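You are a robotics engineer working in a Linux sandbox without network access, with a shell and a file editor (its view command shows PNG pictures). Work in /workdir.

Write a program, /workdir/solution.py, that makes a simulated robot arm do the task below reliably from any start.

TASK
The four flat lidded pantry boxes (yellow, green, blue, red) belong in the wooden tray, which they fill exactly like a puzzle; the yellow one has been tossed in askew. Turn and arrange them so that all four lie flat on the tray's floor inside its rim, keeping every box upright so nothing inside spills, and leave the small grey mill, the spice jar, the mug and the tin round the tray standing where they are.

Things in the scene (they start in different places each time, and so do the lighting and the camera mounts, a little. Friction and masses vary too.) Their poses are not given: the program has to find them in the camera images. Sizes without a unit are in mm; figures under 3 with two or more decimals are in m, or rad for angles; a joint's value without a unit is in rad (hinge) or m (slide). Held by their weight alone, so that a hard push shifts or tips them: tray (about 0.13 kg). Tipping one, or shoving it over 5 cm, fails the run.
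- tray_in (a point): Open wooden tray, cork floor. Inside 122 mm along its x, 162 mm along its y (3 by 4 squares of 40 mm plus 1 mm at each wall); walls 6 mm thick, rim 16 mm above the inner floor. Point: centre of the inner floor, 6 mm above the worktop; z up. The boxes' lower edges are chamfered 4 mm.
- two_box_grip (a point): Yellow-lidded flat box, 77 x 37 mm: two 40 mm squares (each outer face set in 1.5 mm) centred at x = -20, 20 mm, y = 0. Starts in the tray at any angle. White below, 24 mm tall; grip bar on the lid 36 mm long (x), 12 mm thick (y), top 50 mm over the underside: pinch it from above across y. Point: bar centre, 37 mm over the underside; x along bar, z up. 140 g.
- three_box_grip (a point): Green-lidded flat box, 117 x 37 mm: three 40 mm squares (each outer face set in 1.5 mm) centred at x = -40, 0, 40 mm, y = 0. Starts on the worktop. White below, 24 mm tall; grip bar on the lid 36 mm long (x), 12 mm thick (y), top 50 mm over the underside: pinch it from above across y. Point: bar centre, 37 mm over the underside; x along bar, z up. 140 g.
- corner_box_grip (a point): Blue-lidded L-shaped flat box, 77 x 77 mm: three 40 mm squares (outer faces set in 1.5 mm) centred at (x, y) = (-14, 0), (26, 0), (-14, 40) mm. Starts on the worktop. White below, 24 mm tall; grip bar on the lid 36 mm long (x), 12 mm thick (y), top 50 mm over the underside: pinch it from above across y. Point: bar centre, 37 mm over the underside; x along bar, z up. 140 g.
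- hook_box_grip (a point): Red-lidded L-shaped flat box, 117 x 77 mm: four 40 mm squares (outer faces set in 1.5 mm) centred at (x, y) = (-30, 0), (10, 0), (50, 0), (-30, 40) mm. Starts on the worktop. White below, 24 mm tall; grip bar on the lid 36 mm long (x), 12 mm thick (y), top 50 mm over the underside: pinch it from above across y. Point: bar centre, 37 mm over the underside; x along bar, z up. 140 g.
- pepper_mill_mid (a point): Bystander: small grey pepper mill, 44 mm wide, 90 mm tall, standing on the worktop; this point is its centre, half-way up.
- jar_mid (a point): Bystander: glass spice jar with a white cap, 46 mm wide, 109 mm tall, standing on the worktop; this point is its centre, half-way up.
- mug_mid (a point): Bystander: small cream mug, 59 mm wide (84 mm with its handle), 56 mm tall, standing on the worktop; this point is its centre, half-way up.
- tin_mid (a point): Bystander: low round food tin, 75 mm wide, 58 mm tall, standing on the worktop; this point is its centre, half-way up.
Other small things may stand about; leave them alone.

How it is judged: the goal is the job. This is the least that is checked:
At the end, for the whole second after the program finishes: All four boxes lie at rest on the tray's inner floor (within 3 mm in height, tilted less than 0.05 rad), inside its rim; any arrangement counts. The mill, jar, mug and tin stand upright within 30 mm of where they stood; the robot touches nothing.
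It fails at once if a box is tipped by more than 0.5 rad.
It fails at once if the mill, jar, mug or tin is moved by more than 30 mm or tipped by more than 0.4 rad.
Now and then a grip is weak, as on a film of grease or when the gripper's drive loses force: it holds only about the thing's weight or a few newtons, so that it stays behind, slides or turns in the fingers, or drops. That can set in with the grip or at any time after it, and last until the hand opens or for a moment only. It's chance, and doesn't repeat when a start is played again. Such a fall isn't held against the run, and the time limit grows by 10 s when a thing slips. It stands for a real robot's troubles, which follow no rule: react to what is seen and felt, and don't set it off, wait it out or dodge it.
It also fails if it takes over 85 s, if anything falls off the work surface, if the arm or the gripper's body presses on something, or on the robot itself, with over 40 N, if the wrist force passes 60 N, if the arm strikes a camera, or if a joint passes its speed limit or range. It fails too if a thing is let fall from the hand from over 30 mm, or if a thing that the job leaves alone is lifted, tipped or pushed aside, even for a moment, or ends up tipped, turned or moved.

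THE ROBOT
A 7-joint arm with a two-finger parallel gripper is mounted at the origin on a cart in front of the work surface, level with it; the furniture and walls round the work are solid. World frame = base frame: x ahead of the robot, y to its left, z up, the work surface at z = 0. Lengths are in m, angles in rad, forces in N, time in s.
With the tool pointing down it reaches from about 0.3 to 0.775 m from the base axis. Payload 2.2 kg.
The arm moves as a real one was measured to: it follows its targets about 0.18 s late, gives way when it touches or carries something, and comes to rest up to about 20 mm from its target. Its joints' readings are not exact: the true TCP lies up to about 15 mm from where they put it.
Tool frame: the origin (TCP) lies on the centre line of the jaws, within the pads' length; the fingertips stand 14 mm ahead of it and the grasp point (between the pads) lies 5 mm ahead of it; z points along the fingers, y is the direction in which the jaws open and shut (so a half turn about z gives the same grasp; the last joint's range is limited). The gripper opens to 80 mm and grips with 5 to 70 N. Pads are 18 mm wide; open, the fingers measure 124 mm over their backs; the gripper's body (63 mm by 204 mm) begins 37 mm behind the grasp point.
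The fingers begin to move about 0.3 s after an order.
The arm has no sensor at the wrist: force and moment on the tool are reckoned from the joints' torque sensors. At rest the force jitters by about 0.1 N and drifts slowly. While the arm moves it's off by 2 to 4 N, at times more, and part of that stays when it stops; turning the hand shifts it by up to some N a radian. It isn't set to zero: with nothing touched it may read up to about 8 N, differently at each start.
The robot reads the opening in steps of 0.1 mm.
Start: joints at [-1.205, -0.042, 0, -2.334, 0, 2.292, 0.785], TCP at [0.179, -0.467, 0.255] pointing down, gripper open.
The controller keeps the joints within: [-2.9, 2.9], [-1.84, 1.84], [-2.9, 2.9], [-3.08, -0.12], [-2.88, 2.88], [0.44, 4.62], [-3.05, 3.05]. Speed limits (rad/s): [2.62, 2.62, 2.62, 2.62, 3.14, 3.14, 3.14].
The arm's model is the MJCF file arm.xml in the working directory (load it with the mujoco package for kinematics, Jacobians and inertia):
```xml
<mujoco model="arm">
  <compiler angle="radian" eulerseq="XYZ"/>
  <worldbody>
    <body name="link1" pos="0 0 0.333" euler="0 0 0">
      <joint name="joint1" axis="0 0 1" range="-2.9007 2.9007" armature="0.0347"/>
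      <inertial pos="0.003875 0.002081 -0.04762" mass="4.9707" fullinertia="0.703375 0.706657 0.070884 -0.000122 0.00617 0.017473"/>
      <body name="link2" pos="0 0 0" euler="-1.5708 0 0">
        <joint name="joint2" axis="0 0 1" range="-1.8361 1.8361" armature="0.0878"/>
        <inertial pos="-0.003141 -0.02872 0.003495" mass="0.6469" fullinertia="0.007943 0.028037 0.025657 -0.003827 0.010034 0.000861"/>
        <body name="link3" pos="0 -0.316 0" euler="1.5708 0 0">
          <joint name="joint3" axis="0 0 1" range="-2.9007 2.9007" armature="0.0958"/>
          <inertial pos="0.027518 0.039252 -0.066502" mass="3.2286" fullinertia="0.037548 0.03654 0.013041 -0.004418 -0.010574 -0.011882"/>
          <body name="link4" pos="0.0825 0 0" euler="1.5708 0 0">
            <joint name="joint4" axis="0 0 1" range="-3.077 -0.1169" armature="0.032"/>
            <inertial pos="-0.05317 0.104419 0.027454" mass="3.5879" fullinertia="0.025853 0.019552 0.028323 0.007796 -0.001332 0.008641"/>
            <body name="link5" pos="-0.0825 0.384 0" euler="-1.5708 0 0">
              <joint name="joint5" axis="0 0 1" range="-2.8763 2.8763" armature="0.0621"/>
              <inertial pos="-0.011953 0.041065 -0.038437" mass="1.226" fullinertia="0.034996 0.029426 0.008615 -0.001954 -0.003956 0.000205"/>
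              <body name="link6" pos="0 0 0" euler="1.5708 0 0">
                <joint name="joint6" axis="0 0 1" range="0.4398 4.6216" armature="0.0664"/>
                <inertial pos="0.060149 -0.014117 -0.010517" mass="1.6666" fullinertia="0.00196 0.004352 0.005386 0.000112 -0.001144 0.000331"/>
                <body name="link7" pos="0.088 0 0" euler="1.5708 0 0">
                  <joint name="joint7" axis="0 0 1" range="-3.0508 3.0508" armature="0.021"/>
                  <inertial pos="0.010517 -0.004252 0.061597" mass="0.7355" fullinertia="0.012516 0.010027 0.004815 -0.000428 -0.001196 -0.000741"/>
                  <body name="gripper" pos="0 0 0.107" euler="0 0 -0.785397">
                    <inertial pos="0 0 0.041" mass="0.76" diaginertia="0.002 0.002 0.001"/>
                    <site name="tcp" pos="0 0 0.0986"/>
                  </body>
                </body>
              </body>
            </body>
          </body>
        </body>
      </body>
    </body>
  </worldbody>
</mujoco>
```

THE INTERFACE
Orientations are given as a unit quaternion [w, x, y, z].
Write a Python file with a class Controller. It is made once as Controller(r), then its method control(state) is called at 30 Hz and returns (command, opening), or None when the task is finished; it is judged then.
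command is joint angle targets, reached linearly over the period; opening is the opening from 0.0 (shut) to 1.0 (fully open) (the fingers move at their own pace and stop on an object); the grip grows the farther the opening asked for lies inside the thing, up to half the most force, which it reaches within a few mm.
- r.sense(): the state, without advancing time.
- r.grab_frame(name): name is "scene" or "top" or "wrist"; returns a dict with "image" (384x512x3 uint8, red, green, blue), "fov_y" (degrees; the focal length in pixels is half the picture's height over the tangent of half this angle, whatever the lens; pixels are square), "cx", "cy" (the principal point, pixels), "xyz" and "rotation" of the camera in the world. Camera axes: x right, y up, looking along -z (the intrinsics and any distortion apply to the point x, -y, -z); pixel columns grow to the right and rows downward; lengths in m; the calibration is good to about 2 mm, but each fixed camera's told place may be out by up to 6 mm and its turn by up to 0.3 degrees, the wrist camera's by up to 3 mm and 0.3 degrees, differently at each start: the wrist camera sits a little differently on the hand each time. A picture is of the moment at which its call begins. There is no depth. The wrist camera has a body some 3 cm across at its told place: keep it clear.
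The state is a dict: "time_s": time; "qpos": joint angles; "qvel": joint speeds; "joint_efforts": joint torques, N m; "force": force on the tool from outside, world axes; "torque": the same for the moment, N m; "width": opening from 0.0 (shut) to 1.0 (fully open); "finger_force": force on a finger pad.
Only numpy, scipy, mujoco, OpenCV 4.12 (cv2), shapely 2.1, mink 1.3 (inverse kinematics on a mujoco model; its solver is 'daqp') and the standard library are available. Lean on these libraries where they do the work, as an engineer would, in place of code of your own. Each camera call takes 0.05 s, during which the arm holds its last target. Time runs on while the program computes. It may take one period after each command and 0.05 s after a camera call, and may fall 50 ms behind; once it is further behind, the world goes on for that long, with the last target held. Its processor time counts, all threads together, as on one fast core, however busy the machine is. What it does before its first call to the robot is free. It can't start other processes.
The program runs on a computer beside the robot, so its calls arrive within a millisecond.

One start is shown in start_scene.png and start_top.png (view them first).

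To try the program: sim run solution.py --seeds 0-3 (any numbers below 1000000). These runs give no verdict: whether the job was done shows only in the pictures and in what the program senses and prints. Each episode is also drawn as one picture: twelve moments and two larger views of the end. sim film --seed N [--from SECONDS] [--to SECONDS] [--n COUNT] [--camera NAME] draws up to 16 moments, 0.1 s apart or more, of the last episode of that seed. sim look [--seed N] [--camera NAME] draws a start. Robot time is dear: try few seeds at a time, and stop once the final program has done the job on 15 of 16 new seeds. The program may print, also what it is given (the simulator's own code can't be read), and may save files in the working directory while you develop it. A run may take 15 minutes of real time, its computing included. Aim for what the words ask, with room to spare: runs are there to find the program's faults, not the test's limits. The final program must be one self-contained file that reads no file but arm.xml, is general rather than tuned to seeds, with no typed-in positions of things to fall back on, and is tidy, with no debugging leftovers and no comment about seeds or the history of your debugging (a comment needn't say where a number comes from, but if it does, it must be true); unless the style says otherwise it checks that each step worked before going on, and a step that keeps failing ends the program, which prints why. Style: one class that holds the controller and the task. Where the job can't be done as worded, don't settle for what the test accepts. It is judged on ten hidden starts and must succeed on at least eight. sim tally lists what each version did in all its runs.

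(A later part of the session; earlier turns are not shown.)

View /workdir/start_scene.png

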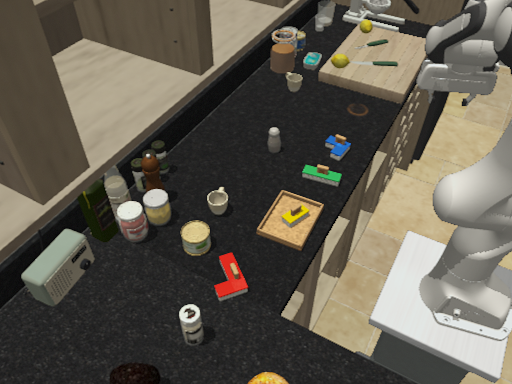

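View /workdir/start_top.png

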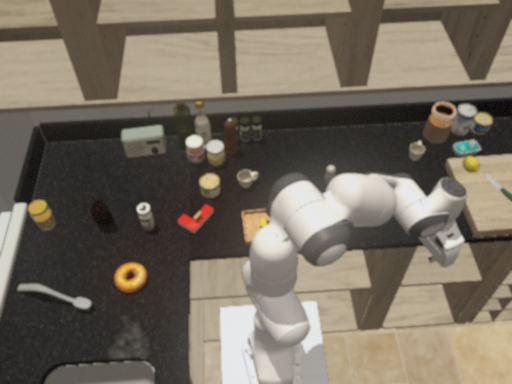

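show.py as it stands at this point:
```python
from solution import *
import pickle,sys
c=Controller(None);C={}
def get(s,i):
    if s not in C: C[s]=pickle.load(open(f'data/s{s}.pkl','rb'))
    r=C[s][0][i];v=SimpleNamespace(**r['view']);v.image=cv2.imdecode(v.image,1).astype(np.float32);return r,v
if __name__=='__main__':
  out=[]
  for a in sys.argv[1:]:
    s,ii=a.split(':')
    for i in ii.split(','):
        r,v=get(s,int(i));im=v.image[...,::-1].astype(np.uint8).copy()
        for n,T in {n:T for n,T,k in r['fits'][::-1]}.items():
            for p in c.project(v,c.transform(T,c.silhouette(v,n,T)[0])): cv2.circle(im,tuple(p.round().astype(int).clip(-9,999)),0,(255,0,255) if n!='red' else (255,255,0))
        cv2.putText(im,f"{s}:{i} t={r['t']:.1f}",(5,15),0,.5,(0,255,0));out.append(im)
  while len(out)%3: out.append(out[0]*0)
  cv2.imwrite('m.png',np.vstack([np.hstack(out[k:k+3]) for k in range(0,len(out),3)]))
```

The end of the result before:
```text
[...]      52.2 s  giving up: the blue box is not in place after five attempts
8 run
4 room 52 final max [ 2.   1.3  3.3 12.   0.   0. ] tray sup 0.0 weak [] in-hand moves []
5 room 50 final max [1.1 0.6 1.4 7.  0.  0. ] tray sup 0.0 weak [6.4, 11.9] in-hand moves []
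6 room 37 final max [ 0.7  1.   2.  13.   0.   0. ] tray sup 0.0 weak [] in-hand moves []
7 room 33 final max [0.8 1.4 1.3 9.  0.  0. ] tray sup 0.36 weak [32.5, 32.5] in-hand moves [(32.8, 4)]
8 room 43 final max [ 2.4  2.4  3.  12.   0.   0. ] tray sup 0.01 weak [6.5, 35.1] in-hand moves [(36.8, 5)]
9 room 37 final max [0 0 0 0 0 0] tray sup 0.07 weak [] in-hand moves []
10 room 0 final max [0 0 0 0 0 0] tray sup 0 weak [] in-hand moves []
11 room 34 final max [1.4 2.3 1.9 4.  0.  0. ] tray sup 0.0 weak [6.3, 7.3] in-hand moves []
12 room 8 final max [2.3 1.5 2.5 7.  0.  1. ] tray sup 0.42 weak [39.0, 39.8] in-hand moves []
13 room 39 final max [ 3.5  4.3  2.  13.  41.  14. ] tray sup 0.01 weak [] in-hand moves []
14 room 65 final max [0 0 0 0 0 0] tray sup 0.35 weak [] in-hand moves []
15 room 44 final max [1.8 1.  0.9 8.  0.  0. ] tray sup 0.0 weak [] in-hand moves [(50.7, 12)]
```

```bash
cd /workdir; cat data/s9.txt data/s10.txt data/s14.txt; echo; grep -v 'fit [ygbr]' data/s8.txt | awk '$1>33&&$1<51'; echo; grep -e '##' -e look -e plan data/s15.txt | awk '$1>20'; grep -m14 'fit blue' data/s15.txt;  python show.py 9:0,1 10:0 14:0,1
```

```bash
cd /workdir; grep -e final -e plan data/s13.txt;  awk '$1>40&&$1<57.2' data/s13.txt | grep -v 'fit red'
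```

View /workdir/m.png

```text
0.00 look 0 map_scene<pack_tray
0.00     fit tray 472.8 -7.2 -0.0 | 166 -0 -0  1.00
0.00     fit yellow 473.0 6.9 6.0 | 157 -0 -0  0.85
0.00     fit green 458.5 -383.1 0.0 | 413 0 -0  0.88
0.00     fit blue 442.9 414.4 0.0 | 1788 0 -0  0.94
0.00     fit red 428.9 228.6 0.0 | 1512 0 -0  0.91
0.00 plan yellow 20.0 -60.0 6.0 | 0 0 0 flip 0.0 room 89 37
3.02 look 1 register_tray<pack_tray
3.02     fit tray 485.0 -21.2 7.3 | 141 -7 8  0.07
3.02 ## giving up: the wrist camera does not confirm the tray's place
0.00 look 0 map_scene<pack_tray
0.00     fit tray 518.0 -134.0 0.0 | 1257 0 0  0.00
0.00 ## giving up: cannot find the yellow outline in the scene
0.00 look 0 map_scene<pack_tray
0.00     fit tray 389.0 62.3 0.0 | 5 -0 0  0.00
0.00     fit yellow 477.5 0.7 6.0 | -1060 0 0  0.95
0.00     fit green 459.1 232.3 0.0 | 400 0 -0  0.87
0.00     fit blue 474.7 -379.4 0.0 | 44 -0 -0  0.75
0.00     fit red 485.1 412.7 0.0 | -1265 -0 -0  1.00
0.00 plan yellow 20.0 -20.0 6.0 | 0 0 0 flip 0.0 room 65 128
3.07 look 1 register_tray<pack_tray
3.07     fit tray 482.2 -10.8 1.6 | 207 3 -13  0.35
3.07 ## giving up: the wrist camera does not confirm the tray's place

33.03 look 24 pick<pack_tray
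34.02 look 25 pick<pack_tray
34.02   held True 0.6 1.1 -44.9 | -1 -0 0 gap 11.7 ff 35.0
34.60 look 26 pick<pack_tray
34.60   held True 0.7 1.0 -45.0 | -3 -3 -2 gap 11.7 ff 35.0
36.82 look 27 measure_held_in_tray<measure_held_in_tray
36.82   held True 1.7 1.5 -49.7 | -3 23 -51 gap 11.7 ff 35.0
36.82     fit tray 461.5 25.4 6.9 | 158 -12 -27  0.70
36.82   rel 3.4 -1.1 65.5 | 2 25 -49 F [ 7.3  0.5 -0.7]
37.53 look 28 measure_held_in_tray<measure_held_in_tray
37.53   held True 1.8 1.5 -49.6 | -4 21 -52 gap 11.7 ff 35.0
37.53     fit tray 461.1 26.3 6.7 | 161 -12 -27  0.72
37.53   rel 0.2 -0.6 30.5 | -4 0 0 F [ 7.5  0.2 -0.8]
38.78 look 29 measure_held_in_tray<measure_held_in_tray
38.78   held True 1.7 1.5 -49.8 | -4 20 -51 gap 11.7 ff 35.0
38.78     fit tray 460.5 27.1 6.6 | 162 -12 -27  0.53
38.78   rel 0.7 -0.0 -0.6 | 3 -0 0 F [ 7.6  0.6 -0.4]
40.17 look 30 inspect<pack_tray
40.17     fit tray 461.9 24.6 6.7 | 157 -12 -27  1.00
40.17   final yellow 2.5 -1.0 3.5 | -28 38 -30
40.17 ## the yellow box is not in its place
40.17   final blue 0.8 -1.6 -1.2 | 13 0 0
40.17   final red 1.1 0.1 -0.5 | 13 -0 0
40.17 ## in place: blue, red
40.17 plan yellow -20.0 60.0 6.0 | 0 0 0 flip 0.0 room 80 77
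41.35 look 31 pick<pack_tray
42.70 look 32 pick<pack_tray
43.68 look 33 pick<pack_tray
43.68   held True 1.9 1.1 -45.3 | 1 0 -1 gap 11.8 ff 35.0
44.27 look 34 pick<pack_tray
44.27   held True 2.0 1.0 -44.9 | 2 -1 2 gap 11.8 ff 35.0
45.45 look 35 measure_held_in_tray<measure_held_in_tray
45.45   held True 2.1 0.9 -44.6 | 6 0 2 gap 11.8 ff 35.0
45.45     fit tray 460.9 26.9 7.1 | 159 -12 -26  0.81
45.45   rel 2.3 -3.3 71.7 | 4 -0 -1 F [6.  0.4 1.3]
46.80 look 36 measure_held_in_tray<measure_held_in_tray
46.80   held True 2.1 0.9 -44.4 | 3 1 3 gap 11.8 ff 35.0
46.80     fit tray 460.2 28.1 7.4 | 160 -12 -24  0.69
46.80   rel 0.6 -1.4 30.5 | -7 -1 -1 F [8.3 1.  0.5]
47.52 look 37 measure_held_in_tray<measure_held_in_tray
47.52   held True 2.0 1.1 -44.5 | -5 2 6 gap 11.8 ff 35.0
47.52     fit tray 460.1 28.1 7.5 | 160 -11 -23  0.67
47.52   rel -0.4 0.5 29.6 | -8 -1 -1 F [7.9 1.5 0.8]
48.77 look 38 measure_held_in_tray<measure_held_in_tray
48.77   held True 1.6 1.1 -45.2 | 1 2 10 gap 11.8 ff 35.0
48.77     fit tray 459.5 28.6 7.1 | 162 -10 -23  0.46
48.77   rel 1.6 -0.4 0.3 | 8 -0 0 F [6.2 0.8 6.4]
50.18 look 39 inspect<pack_tray
50.18     fit tray 461.4 26.1 7.5 | 159 -11 -23  1.00
50.18   final blue 0.7 -2.3 0.3 | -6 -0 -0
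50.18   final red 1.0 -0.0 -0.3 | 14 -0 -0
50.18   final yellow 5.0 -0.5 5.9 | -22 19 -68
50.18 ## the yellow box is not in its place
50.18 ## in place: blue, red
50.18 plan yellow -20.0 60.0 6.0 | 0 0 0 flip 0.0 room 79 76

20.70 look 16 measure_held_in_tray<measure_held_in_tray
21.95 look 17 measure_held_in_tray<measure_held_in_tray
23.37 look 18 inspect<pack_tray
23.37 ## in place: yellow, red
23.37 plan green 0.0 -60.0 6.0 | 0 0 0 flip 0.0 room 57 80
25.15 look 19 pick<pack_tray
26.50 look 20 pick<pack_tray
27.45 look 21 pick<pack_tray
28.03 look 22 pick<pack_tray
29.88 look 23 measure_held_in_tray<measure_held_in_tray
31.23 look 24 measure_held_in_tray<measure_held_in_tray
32.48 look 25 measure_held_in_tray<measure_held_in_tray
33.90 look 26 inspect<pack_tray
33.90 ## in place: yellow, red, green
33.90 plan blue -40.0 6.0 6.0 | -1571 0 0 flip 3.1 room 113 104
35.75 look 27 pick<pack_tray
37.33 look 28 find_lost<pick
37.33 plan blue -40.0 6.0 6.0 | -1571 0 0 flip 3.1 room 124 104
38.86 look 29 pick<pack_tray
40.37 look 30 find_lost<pick
40.37 plan blue -40.0 6.0 6.0 | -1571 0 0 flip 3.1 room 125 104
41.77 look 31 pick<pack_tray
43.32 look 32 find_lost<pick
43.32 plan blue -40.0 6.0 6.0 | -1571 0 0 flip 3.1 room 125 104
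44.76 look 33 pick<pack_tray
46.27 look 34 find_lost<pick
46.27 look 35 find_lost<pick
46.27 plan blue -40.0 6.0 6.0 | -1571 0 0 flip 3.1 room 117 104
48.19 look 36 pick<pack_tray
49.71 look 37 pick<pack_tray
50.66 look 38 pick<pack_tray
51.31 look 39 pick<pack_tray
51.79 ## the blue box is not held firmly; gripping again
52.23 plan blue -40.0 6.0 6.0 | -1571 0 0 flip 3.1 room 120 104
52.23 ## giving up: the blue box is not in place after five attempts
0.00     fit blue 457.3 -381.0 0.0 | 2443 -0 0  0.89
35.75     fit blue 468.9 -398.6 11.0 | 2431 -32 2  0.88
35.75     fit blue 469.3 -398.2 11.1 | 2426 -8 -19  0.89
35.75     fit blue 468.9 -398.6 11.0 | 2431 -33 5  0.88
35.75     fit blue 469.3 -398.2 11.2 | 2426 -8 -19  0.89
35.75     fit blue 468.0 -399.2 10.4 | 2440 -73 48  0.87
35.75     fit blue 469.3 -398.2 11.1 | 2426 -8 -19  0.89
35.75     fit blue 469.7 -398.2 11.7 | 2425 -5 -35  0.89
35.75     fit blue 469.3 -398.2 11.1 | 2426 -8 -19  0.89
35.75     fit blue 469.3 -398.7 11.7 | 2432 -38 -12  0.88
35.75     fit blue 469.3 -398.2 11.1 | 2426 -8 -19  0.89
35.75     fit blue 468.4 -398.4 10.2 | 2431 -30 23  0.89
35.75     fit blue 469.3 -398.2 11.1 | 2426 -8 -19  0.89
35.75     fit blue 468.9 -398.6 11.1 | 2432 -36 5  0.88
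```

```text
0.00 plan yellow -20.0 60.0 6.0 | 0 0 0 flip 0.0 room 136 119
3.17 plan yellow -20.0 60.0 6.0 | 0 0 0 flip 0.0 room 136 120
13.35   final yellow 0.9 1.2 0.1 | -1 -0 0
13.35 plan blue -40.0 6.0 6.0 | -1571 0 0 flip 0.0 room 55 145
23.68   final yellow 0.2 2.5 0.9 | 19 90 37
23.68   final blue -0.6 -0.2 -0.0 | 4 -0 0
23.68 plan green 0.0 -60.0 6.0 | 3142 0 0 flip 3.1 room 83 67
36.65   final yellow 1.1 0.6 -0.8 | 5 1 -0
36.65   final blue -0.5 -0.4 -0.9 | 7 0 0
36.65   final green -1.0 0.1 -1.2 | 1 0 -0
36.65 plan red 40.0 10.0 6.0 | 1571 0 0 flip 0.0 room 39 135
75.38   final yellow 1.0 4.3 -0.2 | -1 -0 -0
75.38   final blue -3.5 0.1 0.3 | 9 -0 -0
75.38   final green -1.3 1.3 -2.0 | -13 -41 -14
75.38   final red -3.0 -2.4 -0.3 | -1 -0 0
40.93 look 29 pick<pack_tray
40.93   held True 1.0 -2.1 -45.0 | 1 -2 1 gap 11.7 ff 34.9
41.52 look 30 pick<pack_tray
41.52   held True 1.1 -2.1 -44.9 | 1 -4 -1 gap 11.7 ff 34.9
44.20 look 31 measure_held_in_tray<measure_held_in_tray
44.20   held True 1.3 -1.8 -45.7 | -1 -3 -1 gap 11.7 ff 34.9
44.20     fit tray 485.8 12.7 7.8 | -157 -11 -25  0.11
44.20     fit tray 447.0 -55.1 7.3 | -158 -11 -25  0.03
44.20   rel -0.6 -0.1 70.2 | -1 0 1 F [ 5.   1.1 -1.2]
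44.92 look 32 measure_held_in_tray<measure_held_in_tray
44.92   held True 1.2 -1.8 -46.2 | 0 -1 -1 gap 11.7 ff 34.9
44.92     fit tray 483.5 8.1 7.4 | -155 -11 -25  0.11
44.92     fit tray 481.8 20.1 8.0 | -258 -11 -24  0.07
44.92   rel 5.0 -1.8 30.4 | -1 1 0 F [ 4.8  1.6 -0.4]
45.73 look 33 measure_held_in_tray<measure_held_in_tray
45.73   held True 1.1 -1.8 -46.0 | 1 -1 1 gap 11.7 ff 34.9
45.73     fit tray 482.7 3.0 7.2 | -154 -12 -26  0.12
45.73     fit tray 482.4 28.1 6.9 | -347 -11 -26  0.02
45.73   rel 4.6 0.3 30.2 | -2 1 0 F [ 5.1  1.  -0.9]
46.75 look 34 measure_held_in_tray<measure_held_in_tray
46.75   held True 1.0 -1.8 -45.9 | 2 -1 3 gap 11.7 ff 34.9
46.75     fit tray 482.1 -0.9 7.2 | -154 -12 -26  0.36
46.75     fit tray 482.1 28.0 6.6 | -346 -12 -26  0.02
46.75   rel 4.5 0.1 29.8 | 1 0 0 F [ 6.3  0.9 -0.2]
47.57 look 35 measure_held_in_tray<measure_held_in_tray
47.57   held True 1.0 -1.8 -45.9 | 2 -2 4 gap 11.7 ff 34.9
47.57     fit tray 481.2 -6.1 7.2 | -155 -13 -27  0.33
47.57     fit tray 481.8 24.5 6.7 | -347 -12 -27  0.02
47.57   rel 4.7 0.1 30.2 | 1 0 0 F [ 5.5  0.9 -1. ]
48.65 look 36 measure_held_in_tray<measure_held_in_tray
48.65   held True 0.9 -1.9 -45.9 | 2 0 6 gap 11.7 ff 34.9
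48.65     fit tray 480.8 -9.4 7.2 | -156 -13 -27  0.33
48.65     fit tray 480.7 21.2 6.6 | -351 -13 -27  0.02
48.65   rel 4.3 -0.2 29.9 | 1 0 0 F [5.8 1.5 0.1]
50.33 look 37 measure_held_in_tray<measure_held_in_tray
50.33   held True 0.8 -1.3 -45.8 | -5 4 7 gap 11.7 ff 35.0
50.33     fit tray 480.4 -4.7 7.0 | -156 -13 -27  0.11
50.33     fit tray 477.6 12.4 6.6 | -360 -13 -27  0.02
50.33   rel -4.2 -1.8 22.6 | -7 0 2 F [4.1 0.6 4.2]
50.33 ## the red box did not reach the floor; aligning again
50.75 look 38 measure_held_in_tray<measure_held_in_tray
50.75   held True 0.9 -1.6 -45.6 | -2 -0 5 gap 11.7 ff 35.0
50.75     fit tray 480.6 -4.8 7.0 | -156 -12 -27  0.12
50.75     fit tray 479.6 17.2 6.4 | -352 -12 -27  0.02
50.75   rel -4.6 -1.5 30.8 | -5 0 1 F [4.4 1.1 0.1]
51.20 look 39 measure_held_in_tray<measure_held_in_tray
51.20   held True 0.9 -1.7 -45.5 | -2 -2 5 gap 11.7 ff 35.0
51.20     fit tray 480.1 -7.9 7.1 | -156 -13 -27  0.11
51.20     fit tray 479.0 17.5 6.3 | -353 -12 -27  0.01
51.20   rel 2.9 0.0 30.1 | 3 0 1 F [ 4.7  1.8 -0.6]
52.25 look 40 measure_held_in_tray<measure_held_in_tray
52.25   held True 0.9 -1.7 -45.5 | -3 -3 5 gap 11.7 ff 35.0
52.25     fit tray 479.6 -11.6 7.2 | -156 -13 -27  0.12
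52.25     fit tray 478.8 9.6 6.9 | -349 -12 -27  0.02
52.25   rel 2.5 0.7 29.3 | -2 0 1 F [ 3.7  2.5 -0.7]
53.23 look 41 measure_held_in_tray<measure_held_in_tray
53.23   held True 0.9 -1.7 -45.4 | -3 -4 7 gap 11.7 ff 35.0
53.23     fit tray 479.0 -15.3 7.2 | -155 -13 -28  0.33
53.23     fit tray 478.4 15.9 6.6 | -355 -13 -27  0.02
53.23   rel 4.3 -0.0 30.2 | -2 0 1 F [ 4.1  2.8 -0.6]
54.28 look 42 measure_held_in_tray<measure_held_in_tray
54.28   held True 0.9 -1.7 -45.4 | -3 -4 9 gap 11.7 ff 35.0
54.28     fit tray 478.7 -18.0 7.2 | -157 -14 -28  0.34
54.28     fit tray 477.2 9.6 6.6 | -354 -13 -28  0.01
54.28   rel 3.4 0.1 30.0 | 5 0 1 F [ 5.3  3.6 -0.9]
55.30 look 43 measure_held_in_tray<measure_held_in_tray
55.30   held True 0.8 -1.8 -45.2 | -1 -4 9 gap 11.7 ff 35.0
55.30     fit tray 478.2 -22.4 7.3 | -155 -14 -28  0.11
55.30     fit tray 478.3 9.3 6.8 | -355 -13 -28  0.01
55.30   rel 3.9 0.0 31.0 | -1 0 1 F [ 5.3  2.4 -0.6]
56.98 look 44 measure_held_in_tray<measure_held_in_tray
56.98   held True 0.7 -1.5 -45.4 | -6 -0 12 gap 11.7 ff 35.0
56.98     fit tray 478.8 -18.8 7.1 | -155 -14 -28  0.10
56.98     fit tray 476.1 0.4 6.7 | -360 -14 -28  0.02
56.98   rel -2.5 -1.3 23.0 | -3 0 1 F [4.6 1.  3.7]
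56.98 ## the red box did not reach the floor; aligning again
```

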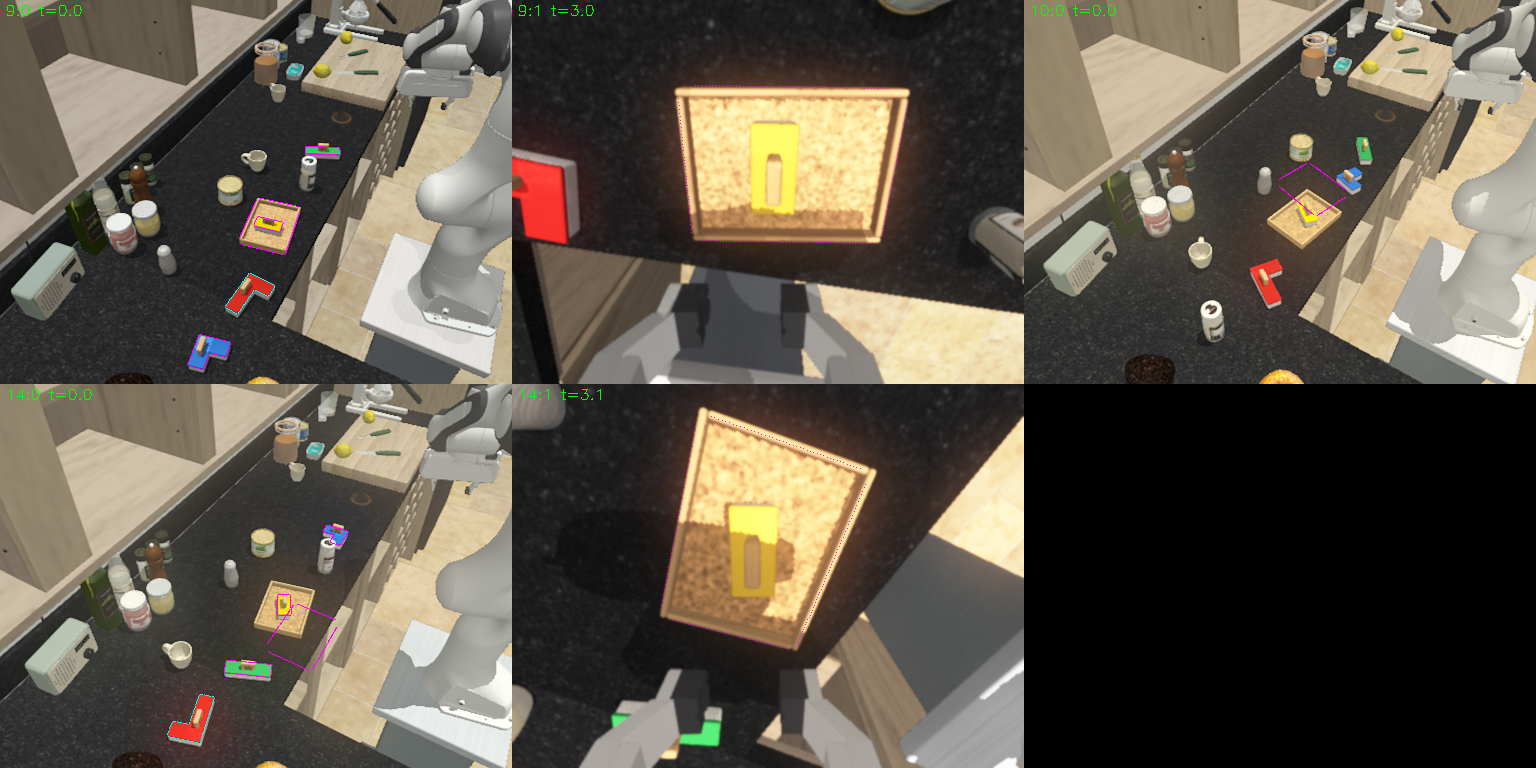

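```bash
cd /workdir; python show.py 13:31,34,37 8:30,39 15:27,37,38 12:30; python -c "
from show import *
P=lambda a:print(a.astype(int).tolist())
P(get(9,1)[1].image[50:100:3,290]);P(get(14,1)[1].image[150,320:380:3]);P(get(10,0)[1].image[150:200:3,283]);P(get(14,0)[1].image[160:205:3,283])"; grep -c . data/s12.txt; grep plan data/s12.txt; grep spill data/s15.txt | awk '{print $1,$3}' | uniq | head -20; grep -B3 -E 'fit tray.* 0\.[0-2].$' data/s{8,11,15}.txt | grep -e look -e tray | head -50
```

View /workdir/m.png

```text
[[37, 31, 31], [37, 30, 28], [40, 32, 30], [44, 35, 31], [49, 38, 33], [50, 39, 32], [59, 45, 39], [73, 60, 52], [71, 56, 49], [67, 49, 39], [72, 50, 39], [77, 55, 41], [113, 78, 52], [219, 165, 110], [252, 228, 162], [238, 190, 129], [230, 177, 114]]
[[187, 131, 82], [165, 115, 72], [158, 113, 74], [197, 147, 96], [252, 229, 162], [250, 226, 158], [109, 73, 53], [87, 57, 45], [87, 61, 51], [77, 51, 39], [75, 50, 38], [74, 52, 42], [70, 49, 40], [64, 46, 37], [62, 44, 39], [62, 46, 40], [58, 43, 37], [55, 42, 38], [52, 40, 36], [49, 38, 35]]
[[118, 141, 83], [105, 126, 66], [159, 160, 141], [200, 179, 116], [65, 58, 51], [66, 60, 51], [68, 60, 53], [70, 61, 52], [75, 66, 57], [71, 60, 50], [75, 63, 53], [75, 63, 51], [77, 63, 52], [226, 190, 129], [168, 136, 91], [224, 187, 122], [235, 199, 132]]
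[[63, 60, 55], [60, 58, 53], [62, 57, 52], [63, 57, 51], [67, 64, 56], [63, 56, 48], [67, 60, 52], [66, 60, 52], [68, 58, 50], [67, 58, 48], [70, 60, 50], [78, 67, 57], [73, 61, 49], [231, 202, 143], [144, 120, 81]]
211
0.00 plan yellow 40.0 40.0 6.0 | 1571 0 0 flip 0.0 room 17 60
3.11 plan yellow 40.0 40.0 6.0 | 1571 0 0 flip 0.0 room 17 60
12.41 plan green 0.0 -60.0 6.0 | 0 0 0 flip 0.0 room 50 78
23.21 plan blue 14.0 -20.0 6.0 | 0 0 0 flip 0.0 room 47 93
34.56 plan red -40.0 30.0 6.0 | -1571 0 0 flip 3.1 room 96 8
40.38 plan red -40.0 30.0 6.0 | -1571 0 0 flip 3.1 room 103 8
14.55 0.025
16.03 0.011
16.98 0.029
17.57 0.018
35.75 0.057
38.86 0.066
38.86 0.067
38.86 0.066
40.37 0.037
41.77 0.074
41.77 0.148
41.77 0.074
43.32 0.036
44.76 0.068
44.76 0.127
44.76 0.068
48.19 0.012
49.71 0.025
50.66 0.045
51.31 0.025
data/s8.txt-72.13     fit tray 460.6 26.4 6.9 | 160 -8 -22  0.38
data/s8.txt:72.13     fit tray 467.5 -28.8 7.3 | 259 -8 -22  0.01
data/s11.txt-51.09     fit tray 450.5 -3.3 5.9 | -293 -13 -20  0.39
data/s11.txt:51.09     fit tray 386.9 -51.9 5.1 | -595 -13 -20  0.01
data/s11.txt-51.48     fit tray 450.5 -3.3 6.1 | -292 -13 -20  0.36
data/s11.txt:51.48     fit tray 387.2 -51.1 5.2 | -593 -13 -20  0.00
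data/s15.txt-23.37 look 18 inspect<pack_tray
data/s15.txt-23.37     fit tray 476.7 17.1 7.9 | -289 -8 -18  0.40
data/s15.txt:23.37     fit tray 443.5 3.5 6.9 | 22 -7 -19  0.00
data/s15.txt:29.88     fit tray 477.9 15.6 7.8 | -288 -8 -19  0.28
data/s15.txt:29.88     fit tray 403.9 9.4 6.5 | -589 -8 -18  0.00
data/s15.txt-31.23     fit tray 477.4 16.5 7.7 | -286 -8 -19  0.33
data/s15.txt:31.23     fit tray 432.9 -12.8 7.2 | -288 -8 -19  0.00
data/s15.txt-32.48     fit tray 477.0 17.1 7.7 | -285 -8 -19  0.32
data/s15.txt:32.48     fit tray 465.7 -21.8 7.9 | -286 -8 -19  0.05
```

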